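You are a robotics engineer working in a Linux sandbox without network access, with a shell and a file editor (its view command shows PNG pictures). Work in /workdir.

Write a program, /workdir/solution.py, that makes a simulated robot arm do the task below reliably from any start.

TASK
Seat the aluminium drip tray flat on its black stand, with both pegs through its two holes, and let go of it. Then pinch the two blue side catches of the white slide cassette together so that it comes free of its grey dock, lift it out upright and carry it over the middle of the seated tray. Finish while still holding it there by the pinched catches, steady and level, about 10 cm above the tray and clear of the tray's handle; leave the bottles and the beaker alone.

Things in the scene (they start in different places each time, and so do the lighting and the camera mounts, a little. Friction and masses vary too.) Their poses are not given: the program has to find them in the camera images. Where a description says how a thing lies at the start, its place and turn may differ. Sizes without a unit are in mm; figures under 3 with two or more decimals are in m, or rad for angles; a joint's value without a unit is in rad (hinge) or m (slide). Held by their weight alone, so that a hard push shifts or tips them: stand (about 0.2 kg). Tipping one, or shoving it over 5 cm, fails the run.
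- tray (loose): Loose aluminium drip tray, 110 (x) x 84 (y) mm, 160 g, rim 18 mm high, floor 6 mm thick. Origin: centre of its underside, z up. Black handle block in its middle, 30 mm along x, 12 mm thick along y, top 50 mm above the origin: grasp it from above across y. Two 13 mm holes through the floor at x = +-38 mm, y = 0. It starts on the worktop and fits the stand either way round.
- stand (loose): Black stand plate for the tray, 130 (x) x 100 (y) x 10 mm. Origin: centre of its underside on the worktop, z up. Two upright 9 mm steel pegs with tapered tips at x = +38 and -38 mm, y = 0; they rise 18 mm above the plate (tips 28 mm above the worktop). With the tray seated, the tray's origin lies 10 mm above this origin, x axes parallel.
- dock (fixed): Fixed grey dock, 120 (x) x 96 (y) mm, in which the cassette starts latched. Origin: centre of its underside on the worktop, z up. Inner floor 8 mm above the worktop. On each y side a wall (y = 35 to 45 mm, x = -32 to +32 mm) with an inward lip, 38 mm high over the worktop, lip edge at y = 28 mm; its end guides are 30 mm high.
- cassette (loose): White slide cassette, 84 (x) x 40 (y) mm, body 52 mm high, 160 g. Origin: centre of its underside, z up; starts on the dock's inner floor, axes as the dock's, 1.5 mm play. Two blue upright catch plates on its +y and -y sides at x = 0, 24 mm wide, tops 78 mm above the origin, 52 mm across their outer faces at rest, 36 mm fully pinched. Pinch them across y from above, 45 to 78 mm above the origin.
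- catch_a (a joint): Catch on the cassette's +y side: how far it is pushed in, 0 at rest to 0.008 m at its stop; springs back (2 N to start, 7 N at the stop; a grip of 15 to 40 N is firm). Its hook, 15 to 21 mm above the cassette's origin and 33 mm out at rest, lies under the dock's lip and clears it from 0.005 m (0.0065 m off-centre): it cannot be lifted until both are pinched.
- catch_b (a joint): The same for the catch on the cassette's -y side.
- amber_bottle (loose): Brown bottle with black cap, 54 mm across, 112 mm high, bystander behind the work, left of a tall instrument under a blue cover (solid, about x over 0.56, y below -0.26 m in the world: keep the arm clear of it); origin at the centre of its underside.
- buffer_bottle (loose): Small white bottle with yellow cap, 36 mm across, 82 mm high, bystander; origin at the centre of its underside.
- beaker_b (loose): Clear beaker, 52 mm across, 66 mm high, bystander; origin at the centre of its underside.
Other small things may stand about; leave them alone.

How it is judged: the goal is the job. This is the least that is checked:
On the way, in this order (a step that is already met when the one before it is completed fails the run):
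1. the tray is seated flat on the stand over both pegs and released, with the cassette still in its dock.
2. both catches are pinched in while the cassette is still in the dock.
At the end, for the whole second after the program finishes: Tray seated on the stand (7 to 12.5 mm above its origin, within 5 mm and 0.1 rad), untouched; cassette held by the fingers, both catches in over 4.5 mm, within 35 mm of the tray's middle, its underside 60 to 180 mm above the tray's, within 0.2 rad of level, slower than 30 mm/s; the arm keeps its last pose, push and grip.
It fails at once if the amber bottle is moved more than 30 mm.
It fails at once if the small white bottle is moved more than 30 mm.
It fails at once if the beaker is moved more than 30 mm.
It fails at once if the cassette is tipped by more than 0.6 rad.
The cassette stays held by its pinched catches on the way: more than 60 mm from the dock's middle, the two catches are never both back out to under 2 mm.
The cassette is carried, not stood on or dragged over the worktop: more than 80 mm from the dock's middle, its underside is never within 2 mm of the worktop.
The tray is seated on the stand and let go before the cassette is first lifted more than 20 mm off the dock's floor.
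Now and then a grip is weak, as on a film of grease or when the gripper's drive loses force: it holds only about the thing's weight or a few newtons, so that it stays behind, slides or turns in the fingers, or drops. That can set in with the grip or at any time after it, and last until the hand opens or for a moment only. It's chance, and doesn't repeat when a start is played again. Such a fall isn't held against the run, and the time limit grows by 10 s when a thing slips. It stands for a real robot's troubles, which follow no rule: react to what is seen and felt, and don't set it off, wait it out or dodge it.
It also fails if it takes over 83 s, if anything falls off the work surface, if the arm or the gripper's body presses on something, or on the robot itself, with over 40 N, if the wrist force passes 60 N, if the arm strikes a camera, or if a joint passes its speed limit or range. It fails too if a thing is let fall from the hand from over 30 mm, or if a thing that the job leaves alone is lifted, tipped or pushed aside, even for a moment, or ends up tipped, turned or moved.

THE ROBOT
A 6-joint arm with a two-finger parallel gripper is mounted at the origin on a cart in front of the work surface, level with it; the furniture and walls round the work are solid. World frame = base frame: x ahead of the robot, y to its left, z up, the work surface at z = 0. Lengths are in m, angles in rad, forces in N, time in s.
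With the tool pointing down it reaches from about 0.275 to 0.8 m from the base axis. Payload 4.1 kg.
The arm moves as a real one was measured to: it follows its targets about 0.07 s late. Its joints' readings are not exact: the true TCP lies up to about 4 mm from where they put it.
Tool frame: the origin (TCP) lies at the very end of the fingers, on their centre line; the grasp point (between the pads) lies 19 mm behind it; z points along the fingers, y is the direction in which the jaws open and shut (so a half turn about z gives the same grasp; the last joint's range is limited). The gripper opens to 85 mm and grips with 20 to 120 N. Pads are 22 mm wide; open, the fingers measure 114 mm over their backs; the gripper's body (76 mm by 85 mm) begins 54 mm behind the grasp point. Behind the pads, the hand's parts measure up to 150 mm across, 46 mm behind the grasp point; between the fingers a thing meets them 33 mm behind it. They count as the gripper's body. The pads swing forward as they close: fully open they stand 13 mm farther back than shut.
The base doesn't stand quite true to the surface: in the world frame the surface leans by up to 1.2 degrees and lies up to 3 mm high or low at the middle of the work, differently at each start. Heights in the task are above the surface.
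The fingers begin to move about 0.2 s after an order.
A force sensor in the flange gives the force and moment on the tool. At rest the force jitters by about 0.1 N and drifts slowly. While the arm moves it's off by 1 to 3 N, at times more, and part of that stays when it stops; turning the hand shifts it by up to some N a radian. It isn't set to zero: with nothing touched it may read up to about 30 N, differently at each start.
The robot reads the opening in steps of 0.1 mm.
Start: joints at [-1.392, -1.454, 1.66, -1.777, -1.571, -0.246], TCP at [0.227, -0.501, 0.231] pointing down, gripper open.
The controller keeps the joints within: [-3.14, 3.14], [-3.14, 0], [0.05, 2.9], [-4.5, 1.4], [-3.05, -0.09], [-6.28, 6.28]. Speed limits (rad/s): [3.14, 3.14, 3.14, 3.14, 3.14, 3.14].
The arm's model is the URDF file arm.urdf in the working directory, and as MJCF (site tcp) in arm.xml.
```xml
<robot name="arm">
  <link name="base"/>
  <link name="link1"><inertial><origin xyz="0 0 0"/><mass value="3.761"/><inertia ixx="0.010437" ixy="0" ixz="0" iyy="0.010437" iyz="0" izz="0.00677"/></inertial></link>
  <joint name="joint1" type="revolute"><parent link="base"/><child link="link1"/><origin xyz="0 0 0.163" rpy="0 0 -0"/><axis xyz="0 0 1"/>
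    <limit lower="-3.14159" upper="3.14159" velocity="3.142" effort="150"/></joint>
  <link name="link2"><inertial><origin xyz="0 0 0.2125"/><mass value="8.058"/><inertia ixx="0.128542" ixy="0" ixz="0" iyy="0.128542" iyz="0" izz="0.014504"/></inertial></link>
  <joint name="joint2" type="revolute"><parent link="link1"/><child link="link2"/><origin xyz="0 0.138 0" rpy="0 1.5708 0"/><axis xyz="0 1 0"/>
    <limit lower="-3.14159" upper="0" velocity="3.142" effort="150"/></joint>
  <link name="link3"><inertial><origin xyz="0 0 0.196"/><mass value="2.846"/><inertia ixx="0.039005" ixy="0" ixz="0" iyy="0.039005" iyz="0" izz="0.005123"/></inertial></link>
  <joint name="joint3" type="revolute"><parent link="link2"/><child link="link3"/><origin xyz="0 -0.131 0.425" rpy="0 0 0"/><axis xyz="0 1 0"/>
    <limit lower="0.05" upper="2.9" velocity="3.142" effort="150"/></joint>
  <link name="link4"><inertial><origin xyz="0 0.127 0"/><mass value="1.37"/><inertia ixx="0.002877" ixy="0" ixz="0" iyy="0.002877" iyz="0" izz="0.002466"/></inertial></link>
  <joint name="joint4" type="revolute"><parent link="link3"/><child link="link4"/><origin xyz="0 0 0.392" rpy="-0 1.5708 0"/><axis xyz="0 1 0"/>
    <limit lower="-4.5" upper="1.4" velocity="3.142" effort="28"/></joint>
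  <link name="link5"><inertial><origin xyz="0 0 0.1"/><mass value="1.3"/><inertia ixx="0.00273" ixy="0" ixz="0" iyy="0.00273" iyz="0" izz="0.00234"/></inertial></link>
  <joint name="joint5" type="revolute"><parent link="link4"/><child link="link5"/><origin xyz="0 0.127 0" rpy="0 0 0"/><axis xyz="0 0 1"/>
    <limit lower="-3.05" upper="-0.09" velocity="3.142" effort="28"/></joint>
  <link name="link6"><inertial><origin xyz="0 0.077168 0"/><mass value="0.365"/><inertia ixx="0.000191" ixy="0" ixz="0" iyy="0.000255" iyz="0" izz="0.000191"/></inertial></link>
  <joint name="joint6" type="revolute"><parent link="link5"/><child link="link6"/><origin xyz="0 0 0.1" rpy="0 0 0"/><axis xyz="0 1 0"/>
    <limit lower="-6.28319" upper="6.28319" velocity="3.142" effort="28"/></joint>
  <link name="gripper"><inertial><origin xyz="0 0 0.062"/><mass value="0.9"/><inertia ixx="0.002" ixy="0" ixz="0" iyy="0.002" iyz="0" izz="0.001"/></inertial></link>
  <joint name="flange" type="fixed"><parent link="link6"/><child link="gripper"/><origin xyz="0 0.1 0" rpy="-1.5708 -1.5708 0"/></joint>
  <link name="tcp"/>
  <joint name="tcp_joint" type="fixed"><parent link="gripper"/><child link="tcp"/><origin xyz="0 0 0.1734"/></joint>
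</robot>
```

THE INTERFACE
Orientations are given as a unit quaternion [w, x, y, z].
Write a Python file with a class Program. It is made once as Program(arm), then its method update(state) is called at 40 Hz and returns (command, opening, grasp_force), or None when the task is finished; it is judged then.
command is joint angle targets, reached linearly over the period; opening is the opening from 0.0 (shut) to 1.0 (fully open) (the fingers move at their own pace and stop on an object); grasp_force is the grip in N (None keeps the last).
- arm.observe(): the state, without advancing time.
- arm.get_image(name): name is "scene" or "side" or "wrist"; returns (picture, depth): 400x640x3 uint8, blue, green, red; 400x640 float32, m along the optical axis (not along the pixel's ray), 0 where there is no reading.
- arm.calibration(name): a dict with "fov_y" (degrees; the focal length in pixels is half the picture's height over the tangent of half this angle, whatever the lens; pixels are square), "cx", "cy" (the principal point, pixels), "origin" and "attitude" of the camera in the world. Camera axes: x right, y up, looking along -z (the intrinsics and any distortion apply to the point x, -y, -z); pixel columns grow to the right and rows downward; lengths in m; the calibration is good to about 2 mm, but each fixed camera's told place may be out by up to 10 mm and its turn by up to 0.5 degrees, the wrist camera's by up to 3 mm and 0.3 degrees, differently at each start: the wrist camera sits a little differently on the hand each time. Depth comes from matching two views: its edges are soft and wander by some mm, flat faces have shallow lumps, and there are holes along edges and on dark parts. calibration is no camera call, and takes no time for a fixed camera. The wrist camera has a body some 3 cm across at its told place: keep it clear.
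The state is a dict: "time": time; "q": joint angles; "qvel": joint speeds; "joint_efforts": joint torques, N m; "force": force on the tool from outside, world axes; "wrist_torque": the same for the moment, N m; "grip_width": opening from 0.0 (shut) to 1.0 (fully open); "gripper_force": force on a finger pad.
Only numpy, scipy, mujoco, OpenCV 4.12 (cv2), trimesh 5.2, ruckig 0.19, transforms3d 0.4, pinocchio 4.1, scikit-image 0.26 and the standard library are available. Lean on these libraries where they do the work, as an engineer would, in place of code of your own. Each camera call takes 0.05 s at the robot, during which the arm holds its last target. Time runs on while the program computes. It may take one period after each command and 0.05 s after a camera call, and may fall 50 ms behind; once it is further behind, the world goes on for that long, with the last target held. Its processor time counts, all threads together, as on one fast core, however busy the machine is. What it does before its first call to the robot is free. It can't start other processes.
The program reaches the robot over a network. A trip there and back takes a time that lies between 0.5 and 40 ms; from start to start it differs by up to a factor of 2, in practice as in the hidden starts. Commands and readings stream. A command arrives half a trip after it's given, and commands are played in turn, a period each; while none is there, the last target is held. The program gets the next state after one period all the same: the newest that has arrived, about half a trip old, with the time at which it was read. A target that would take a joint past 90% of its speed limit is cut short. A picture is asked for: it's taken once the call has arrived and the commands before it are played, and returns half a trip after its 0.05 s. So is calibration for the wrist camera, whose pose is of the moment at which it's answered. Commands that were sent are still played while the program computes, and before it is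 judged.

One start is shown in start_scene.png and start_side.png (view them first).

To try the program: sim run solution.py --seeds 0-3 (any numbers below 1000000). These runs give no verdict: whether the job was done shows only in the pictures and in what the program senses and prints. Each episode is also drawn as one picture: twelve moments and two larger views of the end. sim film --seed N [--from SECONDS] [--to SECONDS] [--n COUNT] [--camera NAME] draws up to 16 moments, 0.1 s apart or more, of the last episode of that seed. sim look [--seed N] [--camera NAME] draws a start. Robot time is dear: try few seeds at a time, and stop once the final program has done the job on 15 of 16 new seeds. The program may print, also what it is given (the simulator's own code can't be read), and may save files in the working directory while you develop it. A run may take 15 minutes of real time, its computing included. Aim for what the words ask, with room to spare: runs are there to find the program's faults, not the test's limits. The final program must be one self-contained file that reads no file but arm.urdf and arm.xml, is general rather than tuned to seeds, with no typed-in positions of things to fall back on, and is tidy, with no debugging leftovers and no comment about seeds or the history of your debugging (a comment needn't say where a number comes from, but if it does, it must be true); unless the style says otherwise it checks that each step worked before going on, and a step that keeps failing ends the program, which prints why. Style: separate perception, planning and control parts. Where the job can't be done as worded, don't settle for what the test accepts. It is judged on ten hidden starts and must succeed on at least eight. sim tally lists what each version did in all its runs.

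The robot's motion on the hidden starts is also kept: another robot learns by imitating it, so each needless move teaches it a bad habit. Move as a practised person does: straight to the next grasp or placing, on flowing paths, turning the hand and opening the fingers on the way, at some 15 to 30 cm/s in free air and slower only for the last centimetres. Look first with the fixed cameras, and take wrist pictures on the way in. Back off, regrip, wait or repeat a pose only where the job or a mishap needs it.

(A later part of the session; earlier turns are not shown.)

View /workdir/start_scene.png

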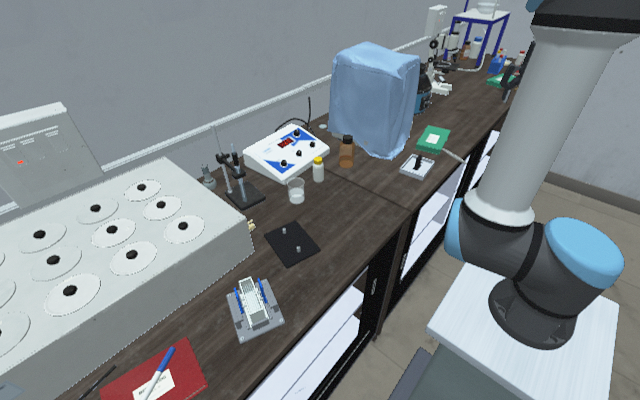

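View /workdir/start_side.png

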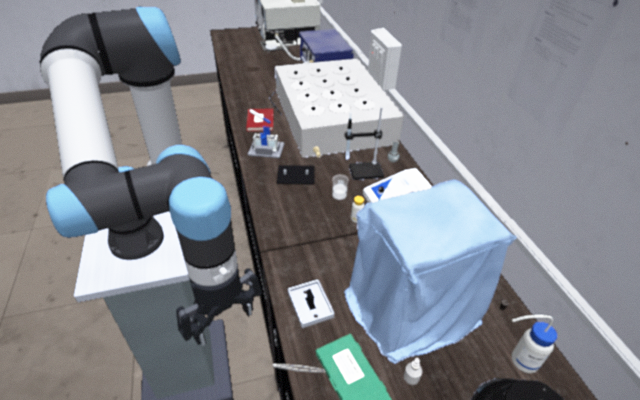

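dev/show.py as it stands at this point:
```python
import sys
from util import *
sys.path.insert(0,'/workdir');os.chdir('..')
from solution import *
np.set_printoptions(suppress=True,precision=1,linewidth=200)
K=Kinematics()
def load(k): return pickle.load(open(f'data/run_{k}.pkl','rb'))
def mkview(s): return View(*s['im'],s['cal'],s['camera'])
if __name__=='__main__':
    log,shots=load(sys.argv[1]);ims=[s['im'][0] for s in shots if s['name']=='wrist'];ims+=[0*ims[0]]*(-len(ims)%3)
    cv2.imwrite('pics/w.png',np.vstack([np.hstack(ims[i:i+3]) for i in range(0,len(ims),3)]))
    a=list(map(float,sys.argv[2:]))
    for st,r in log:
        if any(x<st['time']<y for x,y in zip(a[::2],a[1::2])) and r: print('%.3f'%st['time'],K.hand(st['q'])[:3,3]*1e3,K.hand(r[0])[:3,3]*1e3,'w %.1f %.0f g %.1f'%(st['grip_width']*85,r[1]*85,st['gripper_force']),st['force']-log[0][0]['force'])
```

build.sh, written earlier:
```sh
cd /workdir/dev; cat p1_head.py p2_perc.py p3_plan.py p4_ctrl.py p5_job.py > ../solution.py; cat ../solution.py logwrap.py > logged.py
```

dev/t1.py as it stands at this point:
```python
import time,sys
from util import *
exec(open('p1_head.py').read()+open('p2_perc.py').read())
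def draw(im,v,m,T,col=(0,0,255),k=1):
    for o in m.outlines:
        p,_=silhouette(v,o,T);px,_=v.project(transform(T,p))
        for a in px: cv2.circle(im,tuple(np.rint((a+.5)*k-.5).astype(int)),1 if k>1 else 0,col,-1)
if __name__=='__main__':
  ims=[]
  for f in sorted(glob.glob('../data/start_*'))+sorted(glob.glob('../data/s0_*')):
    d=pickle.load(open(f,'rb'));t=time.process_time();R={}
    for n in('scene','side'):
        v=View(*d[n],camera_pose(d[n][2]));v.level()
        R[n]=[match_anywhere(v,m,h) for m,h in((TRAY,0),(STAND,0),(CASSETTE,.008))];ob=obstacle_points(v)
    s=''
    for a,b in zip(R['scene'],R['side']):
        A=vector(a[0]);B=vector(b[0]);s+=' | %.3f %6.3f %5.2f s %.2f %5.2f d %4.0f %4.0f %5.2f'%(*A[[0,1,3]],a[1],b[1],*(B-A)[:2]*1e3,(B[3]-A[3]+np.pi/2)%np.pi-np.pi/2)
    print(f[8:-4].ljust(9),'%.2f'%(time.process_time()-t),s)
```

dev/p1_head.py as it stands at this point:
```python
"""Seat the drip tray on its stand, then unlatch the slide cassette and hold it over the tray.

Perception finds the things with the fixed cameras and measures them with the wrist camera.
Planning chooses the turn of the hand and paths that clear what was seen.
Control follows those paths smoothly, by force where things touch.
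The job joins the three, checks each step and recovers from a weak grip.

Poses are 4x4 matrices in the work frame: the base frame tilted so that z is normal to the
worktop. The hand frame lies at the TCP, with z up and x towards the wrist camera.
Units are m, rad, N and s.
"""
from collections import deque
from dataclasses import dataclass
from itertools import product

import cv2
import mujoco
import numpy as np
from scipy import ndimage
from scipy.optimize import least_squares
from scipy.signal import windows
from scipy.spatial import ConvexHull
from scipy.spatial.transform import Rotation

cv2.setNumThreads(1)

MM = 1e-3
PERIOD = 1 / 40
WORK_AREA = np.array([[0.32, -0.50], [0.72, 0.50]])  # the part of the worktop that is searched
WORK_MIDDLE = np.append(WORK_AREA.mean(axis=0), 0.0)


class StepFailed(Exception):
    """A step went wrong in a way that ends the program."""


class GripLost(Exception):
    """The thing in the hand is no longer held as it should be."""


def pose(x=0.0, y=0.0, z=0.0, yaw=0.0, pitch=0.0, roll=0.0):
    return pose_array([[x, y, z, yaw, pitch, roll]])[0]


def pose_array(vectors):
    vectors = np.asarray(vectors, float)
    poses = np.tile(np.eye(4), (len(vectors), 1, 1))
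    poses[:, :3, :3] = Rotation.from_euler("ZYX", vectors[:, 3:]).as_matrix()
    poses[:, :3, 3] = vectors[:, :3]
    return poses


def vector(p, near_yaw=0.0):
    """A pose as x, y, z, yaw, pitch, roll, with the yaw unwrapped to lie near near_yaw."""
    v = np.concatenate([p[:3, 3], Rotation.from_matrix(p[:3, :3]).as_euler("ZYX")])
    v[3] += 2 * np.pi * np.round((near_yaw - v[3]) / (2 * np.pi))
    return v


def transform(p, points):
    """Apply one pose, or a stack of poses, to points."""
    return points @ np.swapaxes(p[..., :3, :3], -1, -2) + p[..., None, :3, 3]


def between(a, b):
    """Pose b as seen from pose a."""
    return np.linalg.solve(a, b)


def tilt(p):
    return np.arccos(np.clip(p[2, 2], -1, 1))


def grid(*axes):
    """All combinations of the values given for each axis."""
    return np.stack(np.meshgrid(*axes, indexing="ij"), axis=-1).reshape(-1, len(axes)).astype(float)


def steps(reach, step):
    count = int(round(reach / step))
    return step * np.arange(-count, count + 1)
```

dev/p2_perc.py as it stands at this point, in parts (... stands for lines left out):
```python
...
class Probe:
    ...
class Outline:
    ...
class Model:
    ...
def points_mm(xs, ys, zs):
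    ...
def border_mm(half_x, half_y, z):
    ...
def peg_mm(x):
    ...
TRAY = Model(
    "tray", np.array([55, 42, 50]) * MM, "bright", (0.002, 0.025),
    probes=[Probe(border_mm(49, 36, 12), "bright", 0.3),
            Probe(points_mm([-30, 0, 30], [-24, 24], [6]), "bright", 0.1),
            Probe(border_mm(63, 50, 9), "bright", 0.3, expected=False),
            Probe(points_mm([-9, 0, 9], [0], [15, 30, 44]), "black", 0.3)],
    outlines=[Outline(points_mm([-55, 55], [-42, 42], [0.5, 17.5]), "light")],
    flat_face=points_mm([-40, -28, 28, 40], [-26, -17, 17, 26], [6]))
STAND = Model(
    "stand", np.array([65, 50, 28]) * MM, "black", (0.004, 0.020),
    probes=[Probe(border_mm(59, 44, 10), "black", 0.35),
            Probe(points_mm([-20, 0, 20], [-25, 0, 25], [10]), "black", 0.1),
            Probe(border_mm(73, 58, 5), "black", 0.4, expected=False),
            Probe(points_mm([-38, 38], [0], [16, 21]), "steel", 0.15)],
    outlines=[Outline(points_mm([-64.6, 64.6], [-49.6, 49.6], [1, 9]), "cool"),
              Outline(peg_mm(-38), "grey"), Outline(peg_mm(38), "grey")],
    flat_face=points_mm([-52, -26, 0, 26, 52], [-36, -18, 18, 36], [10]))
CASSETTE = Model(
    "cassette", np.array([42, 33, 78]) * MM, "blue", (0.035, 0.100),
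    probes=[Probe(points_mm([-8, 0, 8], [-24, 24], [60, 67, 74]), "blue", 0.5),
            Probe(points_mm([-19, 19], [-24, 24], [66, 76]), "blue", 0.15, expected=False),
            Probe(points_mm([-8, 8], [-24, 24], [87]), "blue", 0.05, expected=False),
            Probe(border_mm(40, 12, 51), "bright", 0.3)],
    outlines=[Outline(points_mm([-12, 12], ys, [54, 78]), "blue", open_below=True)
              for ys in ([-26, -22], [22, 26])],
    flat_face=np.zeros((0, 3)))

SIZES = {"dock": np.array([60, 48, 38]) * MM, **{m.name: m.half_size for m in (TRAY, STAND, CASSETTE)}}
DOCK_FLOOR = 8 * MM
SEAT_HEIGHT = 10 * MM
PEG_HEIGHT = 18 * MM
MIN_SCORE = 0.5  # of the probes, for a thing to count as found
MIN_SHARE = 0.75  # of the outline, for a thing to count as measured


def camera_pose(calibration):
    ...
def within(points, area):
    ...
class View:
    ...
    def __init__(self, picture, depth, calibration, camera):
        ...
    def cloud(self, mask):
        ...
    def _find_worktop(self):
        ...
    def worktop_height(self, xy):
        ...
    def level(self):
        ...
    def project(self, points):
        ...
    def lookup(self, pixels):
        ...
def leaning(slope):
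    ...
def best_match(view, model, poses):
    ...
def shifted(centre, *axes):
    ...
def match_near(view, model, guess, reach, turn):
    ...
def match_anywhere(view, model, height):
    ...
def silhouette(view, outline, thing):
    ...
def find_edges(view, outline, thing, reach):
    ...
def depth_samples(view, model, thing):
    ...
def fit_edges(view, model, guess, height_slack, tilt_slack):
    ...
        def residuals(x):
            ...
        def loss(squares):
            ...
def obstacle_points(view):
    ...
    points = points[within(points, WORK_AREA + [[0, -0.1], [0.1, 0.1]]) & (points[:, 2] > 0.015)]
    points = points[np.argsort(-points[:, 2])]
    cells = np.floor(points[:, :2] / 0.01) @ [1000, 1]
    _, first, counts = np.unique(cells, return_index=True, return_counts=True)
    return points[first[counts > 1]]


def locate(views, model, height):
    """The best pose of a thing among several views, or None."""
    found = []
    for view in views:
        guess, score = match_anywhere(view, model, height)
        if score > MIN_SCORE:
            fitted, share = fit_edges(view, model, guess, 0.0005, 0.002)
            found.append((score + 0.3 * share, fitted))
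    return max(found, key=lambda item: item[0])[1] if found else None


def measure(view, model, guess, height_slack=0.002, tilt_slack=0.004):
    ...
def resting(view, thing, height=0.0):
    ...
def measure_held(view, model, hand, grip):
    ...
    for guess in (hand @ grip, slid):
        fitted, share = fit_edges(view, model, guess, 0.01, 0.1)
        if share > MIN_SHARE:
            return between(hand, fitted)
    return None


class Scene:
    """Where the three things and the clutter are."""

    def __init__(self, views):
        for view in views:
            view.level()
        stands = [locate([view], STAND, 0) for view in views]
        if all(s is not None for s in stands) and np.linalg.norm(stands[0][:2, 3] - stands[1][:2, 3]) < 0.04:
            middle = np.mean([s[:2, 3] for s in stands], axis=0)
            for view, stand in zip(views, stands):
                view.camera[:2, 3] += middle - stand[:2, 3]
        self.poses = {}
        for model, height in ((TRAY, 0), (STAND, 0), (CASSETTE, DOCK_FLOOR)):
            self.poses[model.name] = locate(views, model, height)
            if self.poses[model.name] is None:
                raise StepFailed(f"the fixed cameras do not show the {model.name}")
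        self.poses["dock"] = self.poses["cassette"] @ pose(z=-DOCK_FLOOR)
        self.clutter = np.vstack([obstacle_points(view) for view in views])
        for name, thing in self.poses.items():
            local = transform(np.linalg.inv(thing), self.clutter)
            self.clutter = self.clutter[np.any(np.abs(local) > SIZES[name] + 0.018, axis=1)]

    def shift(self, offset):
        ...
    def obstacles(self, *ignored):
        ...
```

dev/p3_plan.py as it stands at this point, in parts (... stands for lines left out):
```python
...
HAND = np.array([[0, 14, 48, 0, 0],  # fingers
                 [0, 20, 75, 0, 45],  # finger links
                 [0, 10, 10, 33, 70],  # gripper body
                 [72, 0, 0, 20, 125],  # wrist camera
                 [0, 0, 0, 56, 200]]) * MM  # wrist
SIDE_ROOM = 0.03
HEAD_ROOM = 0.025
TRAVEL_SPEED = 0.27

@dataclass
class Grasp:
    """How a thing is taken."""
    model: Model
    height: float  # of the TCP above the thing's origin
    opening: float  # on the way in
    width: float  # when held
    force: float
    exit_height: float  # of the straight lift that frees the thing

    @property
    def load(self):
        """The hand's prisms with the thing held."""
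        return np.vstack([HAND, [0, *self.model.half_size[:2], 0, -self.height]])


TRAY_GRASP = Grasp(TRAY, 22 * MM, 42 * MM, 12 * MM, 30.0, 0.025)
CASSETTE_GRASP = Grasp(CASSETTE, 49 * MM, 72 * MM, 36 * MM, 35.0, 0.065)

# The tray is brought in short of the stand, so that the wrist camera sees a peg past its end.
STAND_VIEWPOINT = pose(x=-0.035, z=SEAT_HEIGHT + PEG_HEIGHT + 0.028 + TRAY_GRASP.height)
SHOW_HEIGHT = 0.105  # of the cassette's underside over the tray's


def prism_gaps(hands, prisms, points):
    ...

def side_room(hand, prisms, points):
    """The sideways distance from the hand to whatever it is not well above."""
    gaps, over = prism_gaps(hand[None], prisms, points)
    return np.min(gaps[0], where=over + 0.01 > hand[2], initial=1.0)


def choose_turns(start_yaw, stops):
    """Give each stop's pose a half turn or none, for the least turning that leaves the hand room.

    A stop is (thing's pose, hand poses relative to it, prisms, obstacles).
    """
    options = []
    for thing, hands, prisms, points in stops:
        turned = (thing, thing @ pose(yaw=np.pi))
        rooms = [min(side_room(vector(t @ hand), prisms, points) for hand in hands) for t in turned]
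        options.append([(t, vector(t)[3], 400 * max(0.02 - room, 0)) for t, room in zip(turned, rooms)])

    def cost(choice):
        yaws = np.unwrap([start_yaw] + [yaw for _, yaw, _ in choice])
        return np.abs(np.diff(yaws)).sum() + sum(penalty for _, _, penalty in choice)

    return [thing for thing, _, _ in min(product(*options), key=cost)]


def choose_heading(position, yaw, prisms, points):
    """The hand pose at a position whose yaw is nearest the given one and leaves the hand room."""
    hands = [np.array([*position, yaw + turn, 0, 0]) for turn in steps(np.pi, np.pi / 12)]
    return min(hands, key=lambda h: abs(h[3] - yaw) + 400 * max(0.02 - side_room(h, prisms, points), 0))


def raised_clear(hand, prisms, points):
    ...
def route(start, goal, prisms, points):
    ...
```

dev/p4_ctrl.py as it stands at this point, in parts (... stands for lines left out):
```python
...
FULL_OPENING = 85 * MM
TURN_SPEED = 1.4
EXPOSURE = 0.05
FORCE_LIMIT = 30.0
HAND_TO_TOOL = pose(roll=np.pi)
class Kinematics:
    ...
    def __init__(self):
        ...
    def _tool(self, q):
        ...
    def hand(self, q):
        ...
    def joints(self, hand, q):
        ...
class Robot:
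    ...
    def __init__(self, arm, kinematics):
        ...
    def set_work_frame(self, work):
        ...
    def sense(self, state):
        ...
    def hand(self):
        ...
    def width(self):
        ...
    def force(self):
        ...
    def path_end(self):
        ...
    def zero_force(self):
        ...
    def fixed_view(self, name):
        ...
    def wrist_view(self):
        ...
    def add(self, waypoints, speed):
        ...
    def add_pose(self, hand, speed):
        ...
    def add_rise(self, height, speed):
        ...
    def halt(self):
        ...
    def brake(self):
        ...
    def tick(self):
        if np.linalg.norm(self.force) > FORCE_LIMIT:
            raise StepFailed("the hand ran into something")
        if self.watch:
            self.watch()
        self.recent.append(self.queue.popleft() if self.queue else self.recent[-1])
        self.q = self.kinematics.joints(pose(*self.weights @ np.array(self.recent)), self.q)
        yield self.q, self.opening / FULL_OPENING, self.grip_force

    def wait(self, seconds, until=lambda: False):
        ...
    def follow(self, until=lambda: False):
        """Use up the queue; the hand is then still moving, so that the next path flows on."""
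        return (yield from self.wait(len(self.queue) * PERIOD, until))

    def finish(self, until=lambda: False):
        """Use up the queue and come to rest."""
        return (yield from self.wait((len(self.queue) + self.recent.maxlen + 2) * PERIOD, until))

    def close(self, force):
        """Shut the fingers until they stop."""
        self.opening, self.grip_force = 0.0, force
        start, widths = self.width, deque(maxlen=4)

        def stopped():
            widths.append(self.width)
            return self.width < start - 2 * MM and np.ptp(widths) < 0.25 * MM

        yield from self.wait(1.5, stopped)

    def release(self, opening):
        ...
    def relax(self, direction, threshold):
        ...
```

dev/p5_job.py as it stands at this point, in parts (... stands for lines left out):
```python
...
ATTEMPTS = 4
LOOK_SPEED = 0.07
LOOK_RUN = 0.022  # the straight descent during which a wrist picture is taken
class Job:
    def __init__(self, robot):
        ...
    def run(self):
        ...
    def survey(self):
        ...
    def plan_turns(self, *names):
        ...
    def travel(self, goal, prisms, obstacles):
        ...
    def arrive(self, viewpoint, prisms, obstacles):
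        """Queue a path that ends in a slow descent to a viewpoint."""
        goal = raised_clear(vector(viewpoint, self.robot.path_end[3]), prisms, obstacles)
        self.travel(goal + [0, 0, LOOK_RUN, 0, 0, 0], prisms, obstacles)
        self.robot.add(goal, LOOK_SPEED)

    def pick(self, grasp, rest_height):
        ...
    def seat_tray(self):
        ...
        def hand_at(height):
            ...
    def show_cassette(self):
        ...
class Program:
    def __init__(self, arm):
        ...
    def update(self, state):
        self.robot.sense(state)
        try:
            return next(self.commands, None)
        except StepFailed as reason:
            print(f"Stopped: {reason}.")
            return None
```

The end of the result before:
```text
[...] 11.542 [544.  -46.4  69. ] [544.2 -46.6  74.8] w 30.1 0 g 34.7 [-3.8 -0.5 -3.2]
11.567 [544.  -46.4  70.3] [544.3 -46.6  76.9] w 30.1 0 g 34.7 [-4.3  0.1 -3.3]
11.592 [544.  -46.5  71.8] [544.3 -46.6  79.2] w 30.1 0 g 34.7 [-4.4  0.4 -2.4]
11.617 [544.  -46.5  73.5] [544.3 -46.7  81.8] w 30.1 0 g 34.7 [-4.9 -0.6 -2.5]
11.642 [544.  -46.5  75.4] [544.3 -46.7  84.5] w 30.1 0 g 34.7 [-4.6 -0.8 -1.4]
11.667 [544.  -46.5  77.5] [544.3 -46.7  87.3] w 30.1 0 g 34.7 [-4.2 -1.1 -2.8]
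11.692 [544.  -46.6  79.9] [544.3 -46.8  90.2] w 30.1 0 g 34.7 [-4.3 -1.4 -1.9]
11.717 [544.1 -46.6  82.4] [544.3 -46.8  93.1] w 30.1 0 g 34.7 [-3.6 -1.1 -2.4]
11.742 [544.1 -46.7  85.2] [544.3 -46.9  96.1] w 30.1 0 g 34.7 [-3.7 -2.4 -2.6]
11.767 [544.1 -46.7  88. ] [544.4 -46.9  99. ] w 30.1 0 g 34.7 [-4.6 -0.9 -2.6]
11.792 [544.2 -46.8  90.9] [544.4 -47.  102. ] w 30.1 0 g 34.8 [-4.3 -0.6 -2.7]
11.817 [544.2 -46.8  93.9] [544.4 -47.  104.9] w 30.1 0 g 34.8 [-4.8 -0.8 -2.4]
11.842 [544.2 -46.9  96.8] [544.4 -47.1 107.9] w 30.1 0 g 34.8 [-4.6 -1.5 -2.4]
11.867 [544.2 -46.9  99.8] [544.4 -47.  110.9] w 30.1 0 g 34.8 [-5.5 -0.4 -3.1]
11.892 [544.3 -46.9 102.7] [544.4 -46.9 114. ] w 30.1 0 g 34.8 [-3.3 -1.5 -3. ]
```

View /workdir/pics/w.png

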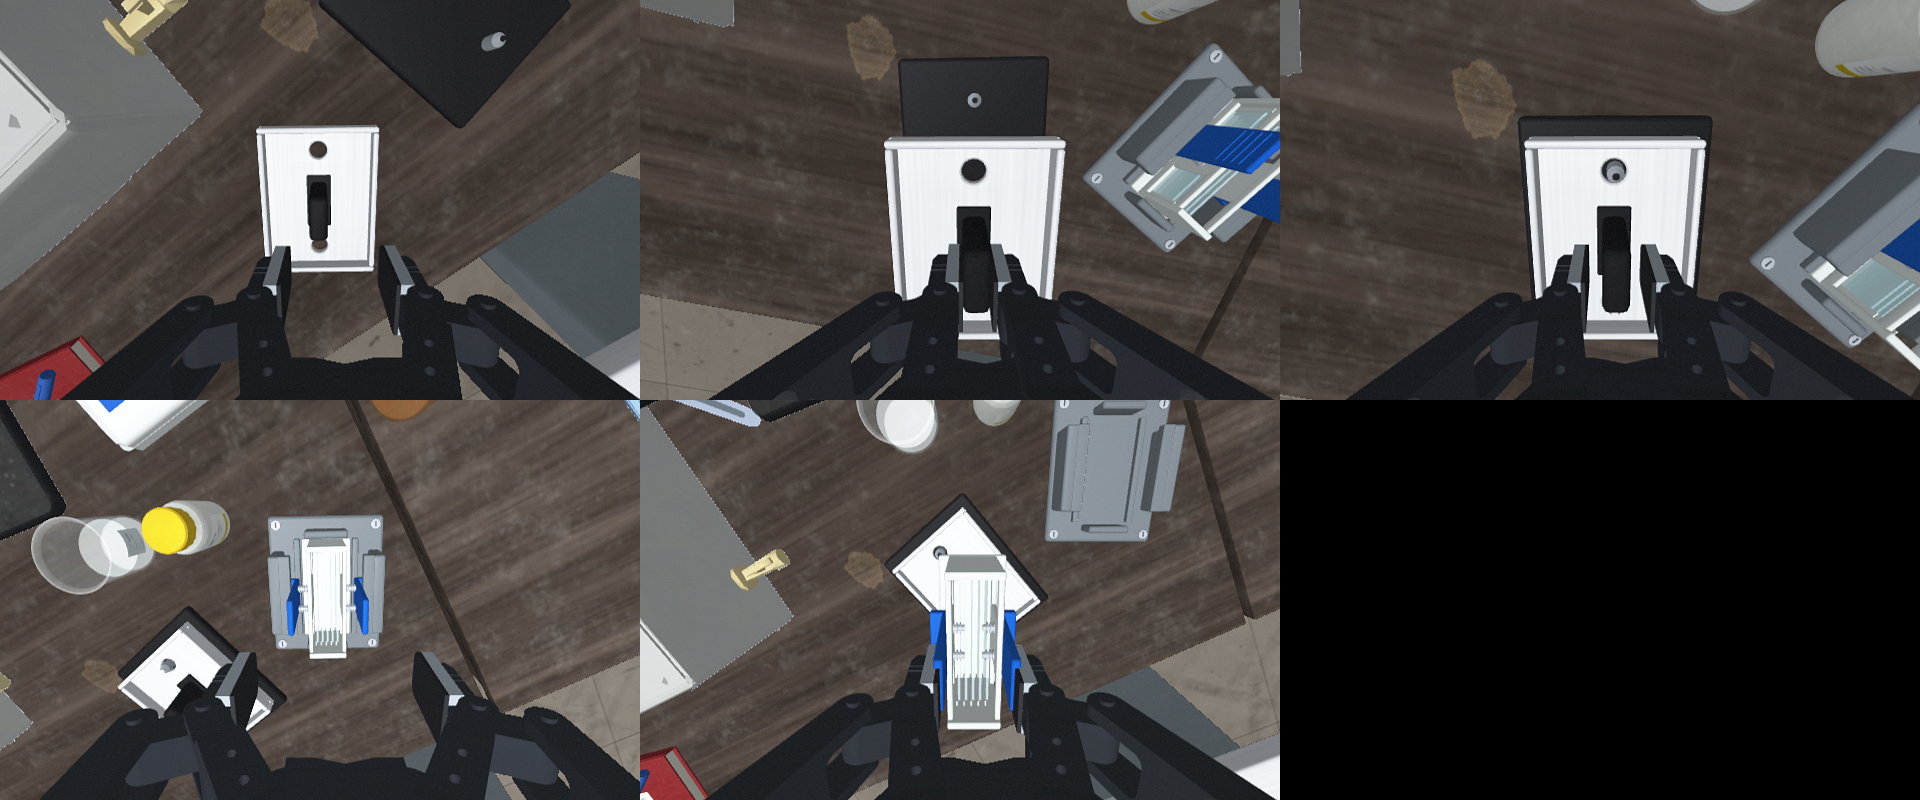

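```bash
cd /workdir/dev; cat > t4.py <<'E'
from show import *
out=[]
for k in('08574','36184'):
    log,shots=load(k);s=shots[-1];v=mkview(s);P,(r,c)=v.cloud(v.depth<.22);L=transform(np.linalg.inv(s['hand']),P)*1e3;C=s['im'][0][r,c]
    a=np.full((600,1200,3),(0,90,0),np.uint8)
    for (x,y,z),col in zip(L,C):
        if abs(y)<16: cv2.circle(a,(int(300+5*x),int(200-5*z)),1,col.tolist(),-1)
        if -30<x<35 and abs(y)<50: cv2.circle(a,(int(900+5*y),int(200-5*z)),1,col.tolist(),-1)
    cv2.line(a,(0,200),(1200,200),(0,0,255));out.append(np.hstack([a,cv2.resize(s['im'][0][130:350,223:443],(600,600),interpolation=cv2.INTER_CUBIC)]))
cv2.imwrite('pics/w.png',np.vstack(out))
E
python t4.py
```

View /workdir/pics/w.png

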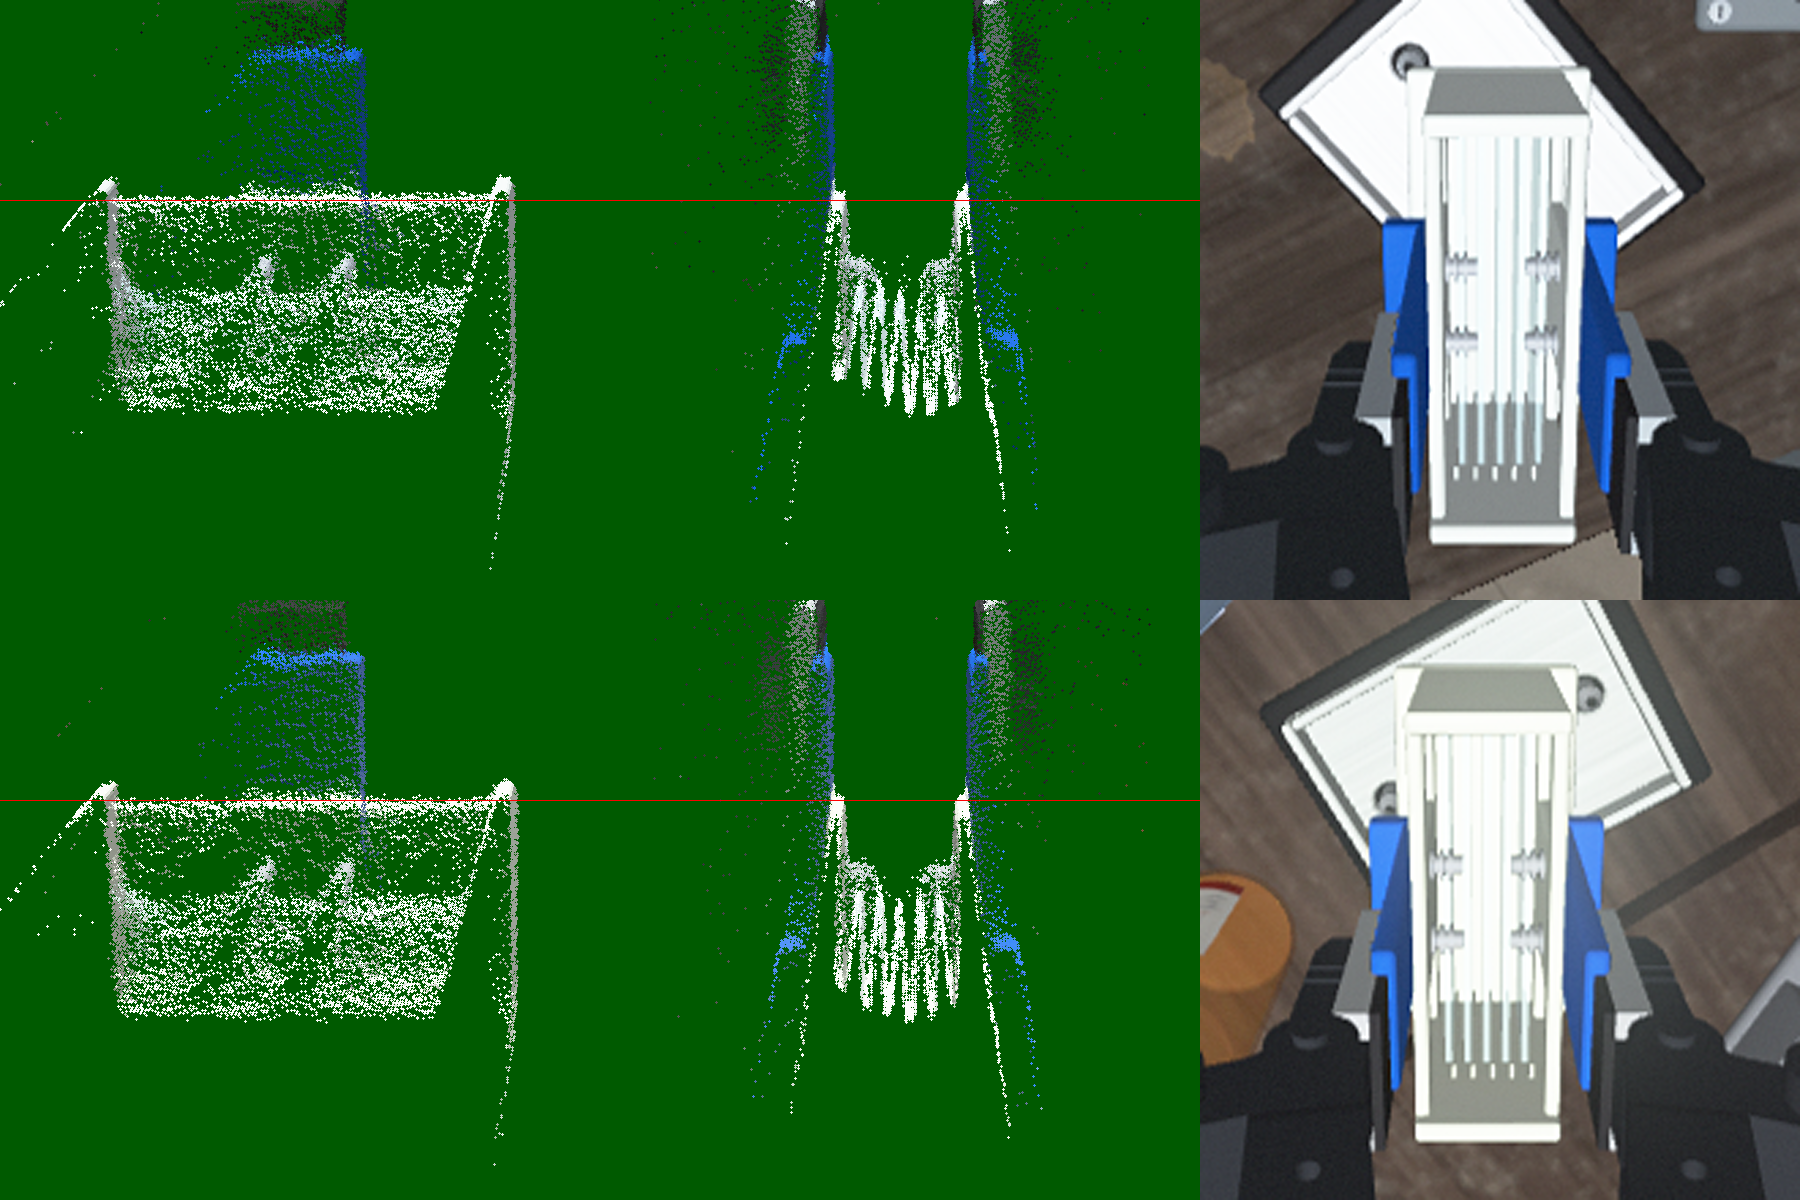

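```bash
cd /workdir/dev; python - <<'E'
s=open('p1_head.py').read()
s=s.replace('''class GripLost(Exception):
    """The thing in the hand is no longer held as it should be."""''','''class Mishap(Exception):
    """A step went wrong in a way that another attempt may put right."""''')
open('p1_head.py','w').write(s)

s=open('p2_perc.py').read()
a=s.index('def locate(');b=s.index('class Scene')
s=s[:a]+'''def locate(views, model, heights):
    """The best pose of a thing among several views and resting heights, or None."""
    found = []
    for view, height in product(views, heights):
        guess, score = match_anywhere(view, model, height)
        if score > MIN_SCORE:
            fitted, share = fit_edges(view, model, guess, 0.0005, 0.002)
            found.append((score + 0.3 * share, fitted))
    return max(found, key=lambda item: item[0])[1] if found else None


def resting(view, thing, height=0.0):
    """A thing's pose put level, at a height over the worktop as the view sees it."""
    x, y, _, yaw, _, _ = vector(thing)
    return pose(x, y, view.worktop_height(np.array([x, y])) + height, yaw)


def measure_level(view, model, guess, height):
    """The exact pose of a thing that rests level near a guess in a wrist view, or None."""
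    for reach, turn in ((0.021, 0.2), (0.042, np.pi / 2)):
        matched, _ = match_near(view, model, resting(view, guess, height), reach, turn)
        fitted, share = fit_edges(view, model, matched, 0.002, 0.004)
        if share > MIN_SHARE:
            return fitted
    return None


def measure_fallen(view, model, guess):
    """The exact pose of a thing that may lie askew or on something, or None."""
    leans = [(0, 0), (0.25, 0), (-0.25, 0), (0, 0.25), (0, -0.25)]
    best, best_share = None, 0.0
    for height, (pitch, roll) in product((0.0, 0.015, 0.03), leans):
        start = resting(view, guess, height) @ pose(pitch=pitch, roll=roll)
        fitted, _ = match_near(view, model, start, 0.021, 0.4)
        for _ in range(2):
            fitted, share = fit_edges(view, model, fitted, 0.01, 0.1)
        if share > best_share:
            best, best_share = fitted, share
        if share > 0.95:
            break
    return best if best_share > MIN_SHARE else None


def tray_in_hand(view, hand, grip):
    """The tray's pose in the hand, allowing for it to have slid or turned, or None."""
    slips = pose_array(grid(steps(0.008, 0.004), [0], np.arange(-0.024, 0.013, 0.006), [0], steps(0.6, 0.1), [0]))
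    fitted, share = fit_edges(view, TRAY, hand @ grip, 0.01, 0.1)
    if share < 0.9:
        other, _ = best_match(view, TRAY, hand @ slips @ grip)
        for _ in range(2):
            other, other_share = fit_edges(view, TRAY, other, 0.01, 0.1)
        if other_share > share:
            fitted, share = other, other_share
    return between(hand, fitted) if share > MIN_SHARE else None


def cassette_in_hand(view, hand):
    """The cassette's pose in the hand, from the tops of its two end walls, or None."""
    points = transform(np.linalg.inv(hand), view.cloud(view.depth < 0.22)[0])
    points = points[(np.abs(points[:, 1]) < 0.008) & (np.abs(points[:, 2] + 0.008) < 0.038)]
    tops = []
    for side in (1, -1):
        end = points[np.abs(side * points[:, 0] - 0.042) < 0.022]
        if len(end) < 50:
            return None
        tops.append(np.median(end[end[:, 2] > np.percentile(end[:, 2], 99) - 0.0015], axis=0))
    (x, _, z), (length, _, rise) = np.mean(tops, axis=0), tops[0] - tops[1]
    if abs(np.hypot(length, rise) - 0.080) > 0.008:
        return None
    return pose(x, 0, z, pitch=-np.arctan2(rise, length)) @ pose(z=-CASSETTE_BODY_HEIGHT)


def is_seated(tray, stand):
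    x, y, z, yaw, pitch, roll = vector(between(stand, tray))
    return (np.hypot(x, y) < 0.008 and abs(z - SEAT_HEIGHT) < 0.003
            and abs(np.sin(yaw)) < 0.12 and np.hypot(pitch, roll) < 0.04)


'''+s[b:]
s=s.replace('locate([view], STAND, 0)','locate([view], STAND, [0])').replace('locate(views, model, height)\n','locate(views, model, [height])\n')
s=s.replace('SEAT_HEIGHT = 10','CASSETTE_BODY_HEIGHT = 52 * MM\nSEAT_HEIGHT = 10')
open('p2_perc.py','w').write(s)

s=open('p3_plan.py').read()
s=s.replace('''    width: float  # when held
    force: float
    exit_height: float  # of the straight lift that frees the thing
''','''    widths: tuple  # the least and greatest finger reading of a good hold
    force: float
    pad_swing: float  # how far the pads move forward while they press on the thing
''')
s=s.replace('42 * MM, 12 * MM, 30.0, 0.025)','42 * MM, (7 * MM, 16 * MM), 28.0, 0.0)').replace('36 * MM, 35.0, 0.065)','(24 * MM, 40 * MM), 28.0, 2 * MM)')
open('p3_plan.py','w').write(s)

s=open('p4_ctrl.py').read()
s=s.replace('''    def close(self, force):
        """Shut the fingers until they stop."""
        self.opening, self.grip_force = 0.0, force
        start, widths = self.width, deque(maxlen=4)
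''','''    def close(self, force, rise):
        """Shut the fingers until they stop, rising a little as the pads swing forward."""
        self.opening, self.grip_force = 0.0, force
        start, widths = self.width, deque(maxlen=3)
        yield from self.wait(0.125)
        self.add_rise(rise, 0.05)
''')
s=s.replace('''        if np.linalg.norm(self.force) > FORCE_LIMIT:
            raise StepFailed("the hand ran into something")
''','''        if self.queue and np.linalg.norm(self.force) > FORCE_LIMIT:
            self.halt()
            raise Mishap("the hand ran into something")
''')
open('p4_ctrl.py','w').write(s)
E
cat > p5_job.py <<'E'
# ----------------------------------------------------------------------------------------------
# The job
# ----------------------------------------------------------------------------------------------

ATTEMPTS = 4
LOOK_SPEED = 0.07
LOOK_RUN = 0.022  # the straight descent during which a wrist picture is taken
MAX_LEAN = 0.5  # of the hand


class Job:
    def __init__(self, robot):
        self.robot = robot
        self.scene = None
        self.scene_corrected = False
        self.disturbed = set()  # things that may no longer rest as they did at the start

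    def run(self):
        self.survey()
        yield from self.attempt(self.seat_tray, self.recover_tray)
        yield from self.attempt(self.show_cassette, self.recover_cassette)
        print("Done: the tray is seated and the cassette is held over it.")

    def attempt(self, step, recover):
        for number in range(ATTEMPTS):
            try:
                if number:
                    yield from recover()
                return (yield from step())
            except Mishap as mishap:
                print(f"At {self.robot.state['time']:.1f} s: {mishap}.")
                reason = mishap
                self.robot.watch = None
                self.robot.brake()
        raise StepFailed(f"{ATTEMPTS} attempts failed, the last because {reason}")

    # Shared steps

    def survey(self):
        views = [self.robot.fixed_view(name) for name in ("scene", "side")]
        self.robot.set_work_frame(leaning(np.mean([view.plane[:2] for view in views], axis=0)))
        self.scene = Scene(views)

    def plan_turns(self, *names):
        """Decide which way round the hand comes to each of the named things, in that order."""
        poses = self.scene.poses
        heights = {"tray": TRAY_GRASP.height, "stand": SEAT_HEIGHT + TRAY_GRASP.height,
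                   "cassette": CASSETTE_GRASP.height}
        turned = choose_turns(self.robot.path_end[3], [(poses[n], heights[n]) for n in names], self.scene.clutter)
        poses.update(zip(names, turned))

    def arrive(self, viewpoint, prisms, obstacles):
        """Queue a path that ends in a slow descent to a viewpoint."""
        start = self.robot.path_end
        goal = raised_clear(vector(viewpoint, start[3]), prisms, obstacles)
        above = goal + [0, 0, LOOK_RUN, 0, 0, 0]
        if np.linalg.norm((goal - start)[:2]) > 0.05:
            self.robot.add(route(start, above, prisms, obstacles), TRAVEL_SPEED)
        self.robot.add(goal, LOOK_SPEED)

    def look_at(self, grasp, rest_height):
        """Come in over a thing, opening the fingers on the way, and measure it."""
        robot, scene, model = self.robot, self.scene, grasp.model
        guess = scene.poses[model.name]
        self.arrive(guess @ pose(z=model.half_size[2] + 0.035), HAND, scene.obstacles(model.name))
        yield from robot.wait(0.3)
        robot.opening = grasp.opening
        yield from robot.follow()
        if model.name in self.disturbed:
            yield from robot.finish()
        view, _ = robot.wrist_view()
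        thing = None if model.name in self.disturbed else measure_level(view, model, guess, rest_height)
        if thing is None:
            thing = measure_fallen(view, model, guess)
        if thing is None:
            raise Mishap(f"the wrist camera does not show the {model.name}")
        if not self.scene_corrected:
            scene.shift(thing[:3, 3] - guess[:3, 3])
            self.scene_corrected = True
        scene.poses[model.name] = thing
        return thing

    def take(self, grasp, thing):
        """Go down over a thing and grip it; from then on the grip is watched."""
        robot, name = self.robot, grasp.model.name
        if tilt(thing) > MAX_LEAN:
            raise StepFailed(f"the {name} lies too far tipped to be taken")
        robot.zero_force()
        robot.add_pose(thing @ pose(z=grasp.model.half_size[2] + 0.015), 0.10)
        robot.add_pose(thing @ pose(z=grasp.height), 0.08)
        if (yield from robot.wait(len(robot.queue) * PERIOD + 0.15, lambda: robot.force[2] > 9)):
            robot.halt()
            raise Mishap(f"the fingers met something on the way down to the {name}")
        self.disturbed.add(name)
        yield from robot.close(grasp.force, grasp.pad_swing)
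        yield from robot.relax(thing[:3, 1], 8.0)

        def watch():
            if not self.holds(grasp):
                raise Mishap(f"the {name} is not held firmly (fingers at {robot.width / MM:.0f} mm)")

        robot.watch = watch

    def holds(self, grasp):
        return grasp.widths[0] < self.robot.width < grasp.widths[1]

    def lower(self, hand_at, start, speed):
        """Lower the held thing to hand_at(0) until it is felt to rest; return how far above that is."""
        robot = self.robot
        robot.add_pose(hand_at(start), 0.10)
        yield from robot.follow()
        robot.add_pose(hand_at(0.002), speed)
        robot.add_pose(hand_at(-0.004), 0.012)
        yield from robot.wait(0.3)
        robot.zero_force()
        yield from robot.finish(lambda: robot.force[2] > 5)
        robot.halt()
        return robot.hand[2, 3] - hand_at(0)[2, 3]

    def find_again(self, grasp, heights):
        """Open the empty hand, lift it clear and look for a thing that was lost."""
        robot, scene, model = self.robot, self.scene, grasp.model
        yield from robot.release(grasp.opening)
        clear = scene.poses[model.name][2, 3] + model.half_size[2] + 0.035
        for height in (clear, clear + 0.1):
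            robot.add_rise(max(height - robot.path_end[2], 0), 0.15)
            yield from robot.finish()
            found = locate([robot.wrist_view()[0]], model, heights)
            if found is None:
                views = [robot.fixed_view(name) for name in ("scene", "side")]
                for view in views:
                    view.level()
                found = locate(views, model, heights)
            if found is not None:
                scene.poses[model.name] = found
                return
        raise StepFailed(f"the {model.name} is nowhere to be seen upright")

    # The tray

    def seat_tray(self):
        robot, scene = self.robot, self.scene
        self.plan_turns("tray", "stand", "cassette")
        tray = yield from self.look_at(TRAY_GRASP, 0.0)
        if not is_seated(tray, scene.poses["stand"]):
            yield from self.take(TRAY_GRASP, tray)
            robot.add_rise(0.025, 0.15)
            yield from self.fit_on_pegs()
            yield from robot.release(TRAY_GRASP.opening)
            if not self.check_seated():
                raise Mishap("the tray does not lie flat on the stand")
            robot.add_rise(0.045, 0.18)

    def fit_on_pegs(self):
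        robot, scene = self.robot, self.scene
        grip = pose(z=-TRAY_GRASP.height)
        for _ in range(ATTEMPTS):
            self.arrive(scene.poses["stand"] @ STAND_VIEWPOINT, TRAY_GRASP.load, scene.obstacles("tray"))
            yield from robot.follow()
            view, hand = robot.wrist_view()
            grip = tray_in_hand(view, hand, grip)
            if grip is None or tilt(grip) > MAX_LEAN:
                raise Mishap("the tray hangs askew in the fingers")
            # The handle is centred between the fingers: what is seen otherwise is the camera's error.
            correction = pose(y=-grip[1, 3])
            robot.camera_in_hand = correction @ robot.camera_in_hand
            view.camera = hand @ robot.camera_in_hand
            grip = correction @ grip
            stand = measure_level(view, STAND, scene.poses["stand"], 0.0)
            if stand is None:
                raise Mishap("the wrist camera does not show the stand")
            scene.poses["stand"] = stand
            gap = yield from self.lower(lambda z: stand @ pose(z=SEAT_HEIGHT + z) @ np.linalg.inv(grip),
                                        PEG_HEIGHT + 0.008, 0.028)
            print("grip", (vector(grip) * 1e3).round(1), "gap", round(gap * 1e3, 1))  #DBG
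            if gap < 0.003 or self.check_seated():
                return
            print("The tray stopped short of its seat; lifting it to look again.")
            robot.add_rise(PEG_HEIGHT + 0.01 - min(gap, PEG_HEIGHT), 0.08)
        raise Mishap("the tray does not go over the pegs")

    def check_seated(self):
        stand = self.scene.poses["stand"]
        tray, share = fit_edges(self.robot.wrist_view()[0], TRAY, stand @ pose(z=SEAT_HEIGHT), 0.01, 0.1)
        print("seated", (vector(between(stand, tray)) * 1e3).round(1), round(share, 2))  #DBG
        if share > MIN_SHARE and is_seated(tray, stand):
            self.scene.poses["tray"] = tray
            return True
        return False

    def recover_tray(self):
        if self.holds(TRAY_GRASP):
            yield from self.put_back(TRAY_GRASP, self.scene.poses["tray"], pose(z=-TRAY_GRASP.height))
        yield from self.find_again(TRAY_GRASP, [0.0, 0.02])

    def put_back(self, grasp, place, grip):
        """Set a thing that is still in the fingers down at a place."""
        robot = self.robot

        def hand_at(height):
            return place @ pose(z=height) @ np.linalg.inv(grip)

        def watch():
            if robot.width < grasp.widths[0]:
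                raise Mishap(f"the {grasp.model.name} fell")

        robot.watch = watch
        above = vector(hand_at(0.05), robot.path_end[3])
        if np.linalg.norm((above - robot.path_end)[:2]) > 0.005:
            obstacles = self.scene.obstacles(grasp.model.name)
            robot.add(route(robot.path_end, above, grasp.load, obstacles), TRAVEL_SPEED)
        yield from self.lower(hand_at, np.clip(robot.path_end[2] - hand_at(0)[2, 3], 0.002, 0.04), 0.028)

    # The cassette

    def show_cassette(self):
        robot, scene, grasp = self.robot, self.scene, CASSETTE_GRASP
        self.plan_turns("cassette")
        cassette = yield from self.look_at(grasp, DOCK_FLOOR)
        yield from self.take(grasp, cassette)
        robot.add_rise(0.010, 0.04)
        robot.add_rise(0.055, 0.12)
        start, obstacles = robot.path_end, scene.obstacles("cassette")
        target = scene.poses["tray"][:3, 3] + [0, 0, SHOW_HEIGHT]
        goal = choose_heading(target + [0, 0, grasp.height], start[3], grasp.load, obstacles)
        robot.add(route(start, goal, grasp.load, obstacles), TRAVEL_SPEED)
        if (yield from robot.wait(0.9, lambda: robot.force[2] < -14)):
            robot.halt()
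            raise Mishap("the cassette is still caught in its dock")
        yield from robot.finish()
        yield from self.hold_level(pose(*target, goal[3]))

    def hold_level(self, target):
        """Check the cassette in the fingers, and make up for a slip that has come to an end."""
        robot = self.robot
        expected = pose(z=-CASSETTE_GRASP.height)
        for _ in range(ATTEMPTS):
            grip = cassette_in_hand(*robot.wrist_view())
            print("cassette grip", grip is not None and (vector(grip) * 1e3).round(1), robot.width)  #DBG
            if grip is None or grip[2, 3] < -0.070 or tilt(grip) > MAX_LEAN:
                break
            change = between(expected, grip)
            if abs(change[2, 3]) < 0.003 and tilt(change) < 0.06:
                return
            print("The cassette has moved in the fingers; making up for it.")
            expected = grip
            robot.add_pose(target @ np.linalg.inv(grip), 0.05)
            yield from robot.finish()
        raise Mishap("the cassette is slipping in the fingers")

    def recover_cassette(self):
        robot, grasp = self.robot, CASSETTE_GRASP
        if robot.opening == 0 and robot.width > grasp.widths[0]:
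            grip = cassette_in_hand(*robot.wrist_view())
            yield from self.put_back(grasp, self.scene.poses["cassette"], pose(z=-grasp.height) if grip is None else grip)
        yield from self.find_again(grasp, [0.0, 0.012, 0.024])


class Program:
    def __init__(self, arm):
        self.robot = Robot(arm, Kinematics())
        self.commands = Job(self.robot).run()

    def update(self, state):
        self.robot.sense(state)
        try:
            return next(self.commands, None)
        except StepFailed as reason:
            print(f"Stopped: {reason}.")
            return None
E
python - <<'E'
s=open('p3_plan.py').read()
a=s.index('def choose_turns');b=s.index('    def cost(choice)')
s=s[:a]+'''def crowding(hand, prisms, points):
    """The cost of too little room beside the hand, as the turn of the hand that is worth it."""
    return 400 * max(0.02 - side_room(hand, prisms, points), 0)


def choose_turns(start_yaw, stops, points):
    """Give each thing's pose a half turn or none, for the least turning that leaves the hand room.

    A stop is a thing's pose and the TCP's height over it.
    """
    options = []
    for thing, height in stops:
        turned = (thing, thing @ pose(yaw=np.pi))
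        hands = [vector(t @ pose(z=height)) for t in turned]
        options.append([(t, hand[3], crowding(hand, HAND, points)) for t, hand in zip(turned, hands)])

'''+s[b:]
s=s.replace("400 * max(0.02 - side_room(h, prisms, points), 0))\n\n\ndef raised","crowding(h, prisms, points))\n\n\ndef raised")
open('p3_plan.py','w').write(s)
E
sh build.sh; cd ..; sim run dev/logged.py --seeds 2-9
```

```text
seed 2: ran (13.99 s, 0.32 s of it while the program computed)
  peaks (forces smoothed over 0.04 s; joint_speed as a share of its limit): {'wrist_N': 23.85, 'joint_speed': 0.21}
  printed:
    key 00291
    grip [  0.7   0.  -22.2  -0.4   9.   -9.3] gap 0.5
    seated [-0.3 -0.  10.   4.   6.  -9.2] 0.94
    cassette grip [  1.3   0.  -51.    0.   -1.    0. ] 0.03115040983606557
    Done: the tray is seated and the cassette is held over it.
seed 3: ran (17.22 s, 0.42 s of it while the program computed)
  peaks (forces smoothed over 0.04 s; joint_speed as a share of its limit): {'wrist_N': 20.28, 'joint_speed': 0.3}
  printed:
    key 01327
    grip [   8.6    0.   -21.1   10.2 -127.3    9. ] gap 0.8
    seated [-0.   0.1 10.3 -8.3  7.1  0.8] 0.92
    cassette grip [  1.6   0.  -50.9   0.   -9.6   0. ] 0.031031967213114756
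    Done: the tray is seated and the cassette is held over it.
seed 4: ran (13.7 s, 0.38 s of it while the program computed)
  peaks (forces smoothed over 0.04 s; joint_speed as a share of its limit): {'wrist_N': 21.61, 'joint_speed': 0.59}
  printed:
    key 26158
    grip [  1.1   0.  -21.4   3.9  12.1  -6. ] gap 0.8
    seated [-0.5 -0.1 10.5 -1.4 13.3  2.5] 1.0
    cassette grip [  1.    0.  -51.9   0.   -2.2   0. ] 0.03138729508196721
    Done: the tray is seated and the cassette is held over it.
seed 5: ran (17.45 s, 0.42 s of it while the program computed)
  peaks (forces smoothed over 0.04 s; joint_speed as a share of its limit): {'wrist_N': 19.45, 'joint_speed': 0.25}
  printed:
    key 15505
    grip [ -0.7   0.  -21.2   0.   14.8  -2.4] gap 1.4
    seated [-0.  -0.  11.  -0.9  0.5  4.1] 0.95
    cassette grip [  0.8   0.  -51.2   0.   -4.8   0. ] 0.031268852459016394
    Done: the tray is seated and the cassette is held over it.
seed 6: ran (17.62 s, 0.41 s of it while the program computed)
  peaks (forces smoothed over 0.04 s; joint_speed as a share of its limit): {'wrist_N': 22.18, 'joint_speed': 0.21}
  printed:
    key 35861
    grip [  0.4   0.  -22.9   4.    0.5   1.1] gap 0.4
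    seated [-0.   0.2 10.7 -1.1 13.9  0.1] 1.0
    cassette grip [  0.9   0.  -51.    0.    5.5   0. ] 0.030795081967213117
    Done: the tray is seated and the cassette is held over it.
seed 7: ran (16.33 s, 0.33 s of it while the program computed)
  peaks (forces smoothed over 0.04 s; joint_speed as a share of its limit): {'wrist_N': 20.17, 'joint_speed': 0.53}
  printed:
    key 88515
    grip [  0.5   0.  -21.9   2.7   5.8  11.4] gap 0.4
    seated [-0.1 -0.  10.4 -0.   3.5  0.3] 1.0
    cassette grip [  1.3   0.  -50.9   0.    1.4   0. ] 0.031031967213114756
    Done: the tray is seated and the cassette is held over it.
seed 8: ran (16.64 s, 0.44 s of it while the program computed)
  peaks (forces smoothed over 0.04 s; joint_speed as a share of its limit): {'wrist_N': 20.13, 'joint_speed': 0.44}
  printed:
    key 99765
    grip [ -0.1   0.  -22.8  -1.1 -13.4   6.6] gap 0.4
    seated [ -0.   -0.1   9.3   0.8 -21.4  -8.4] 0.95
    cassette grip [  1.2   0.  -50.    0.   -0.4   0. ] 0.03115040983606557
    Done: the tray is seated and the cassette is held over it.
seed 9: ran (14.73 s, 0.35 s of it while the program computed)
  peaks (forces smoothed over 0.04 s; joint_speed as a share of its limit): {'wrist_N': 22.94, 'joint_speed': 0.35}
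  printed:
    key 11081
    grip [  0.8   0.  -21.5   2.4  -1.2  -1.8] gap 0.0
    seated [-0.1  0.  10.1 -0.4  4.8  1.9] 0.99
    cassette grip [  1.6   0.  -50.8   0.  -10.8   0. ] 0.031031967213114756
    Done: the tray is seated and the cassette is held over it.
seed 2 drawn, picture: /workdir/pics/film_35_2.png
seed 3 drawn, picture: /workdir/pics/film_35_3.png
seed 4 drawn, picture: /workdir/pics/film_35_4.png
seed 5 drawn, picture: /workdir/pics/film_35_5.png
seed 6 drawn, picture: /workdir/pics/film_35_6.png
seed 7 drawn, picture: /workdir/pics/film_35_7.png
seed 8 drawn, picture: /workdir/pics/film_35_8.png
seed 9 drawn, picture: /workdir/pics/film_35_9.png
8 run
```

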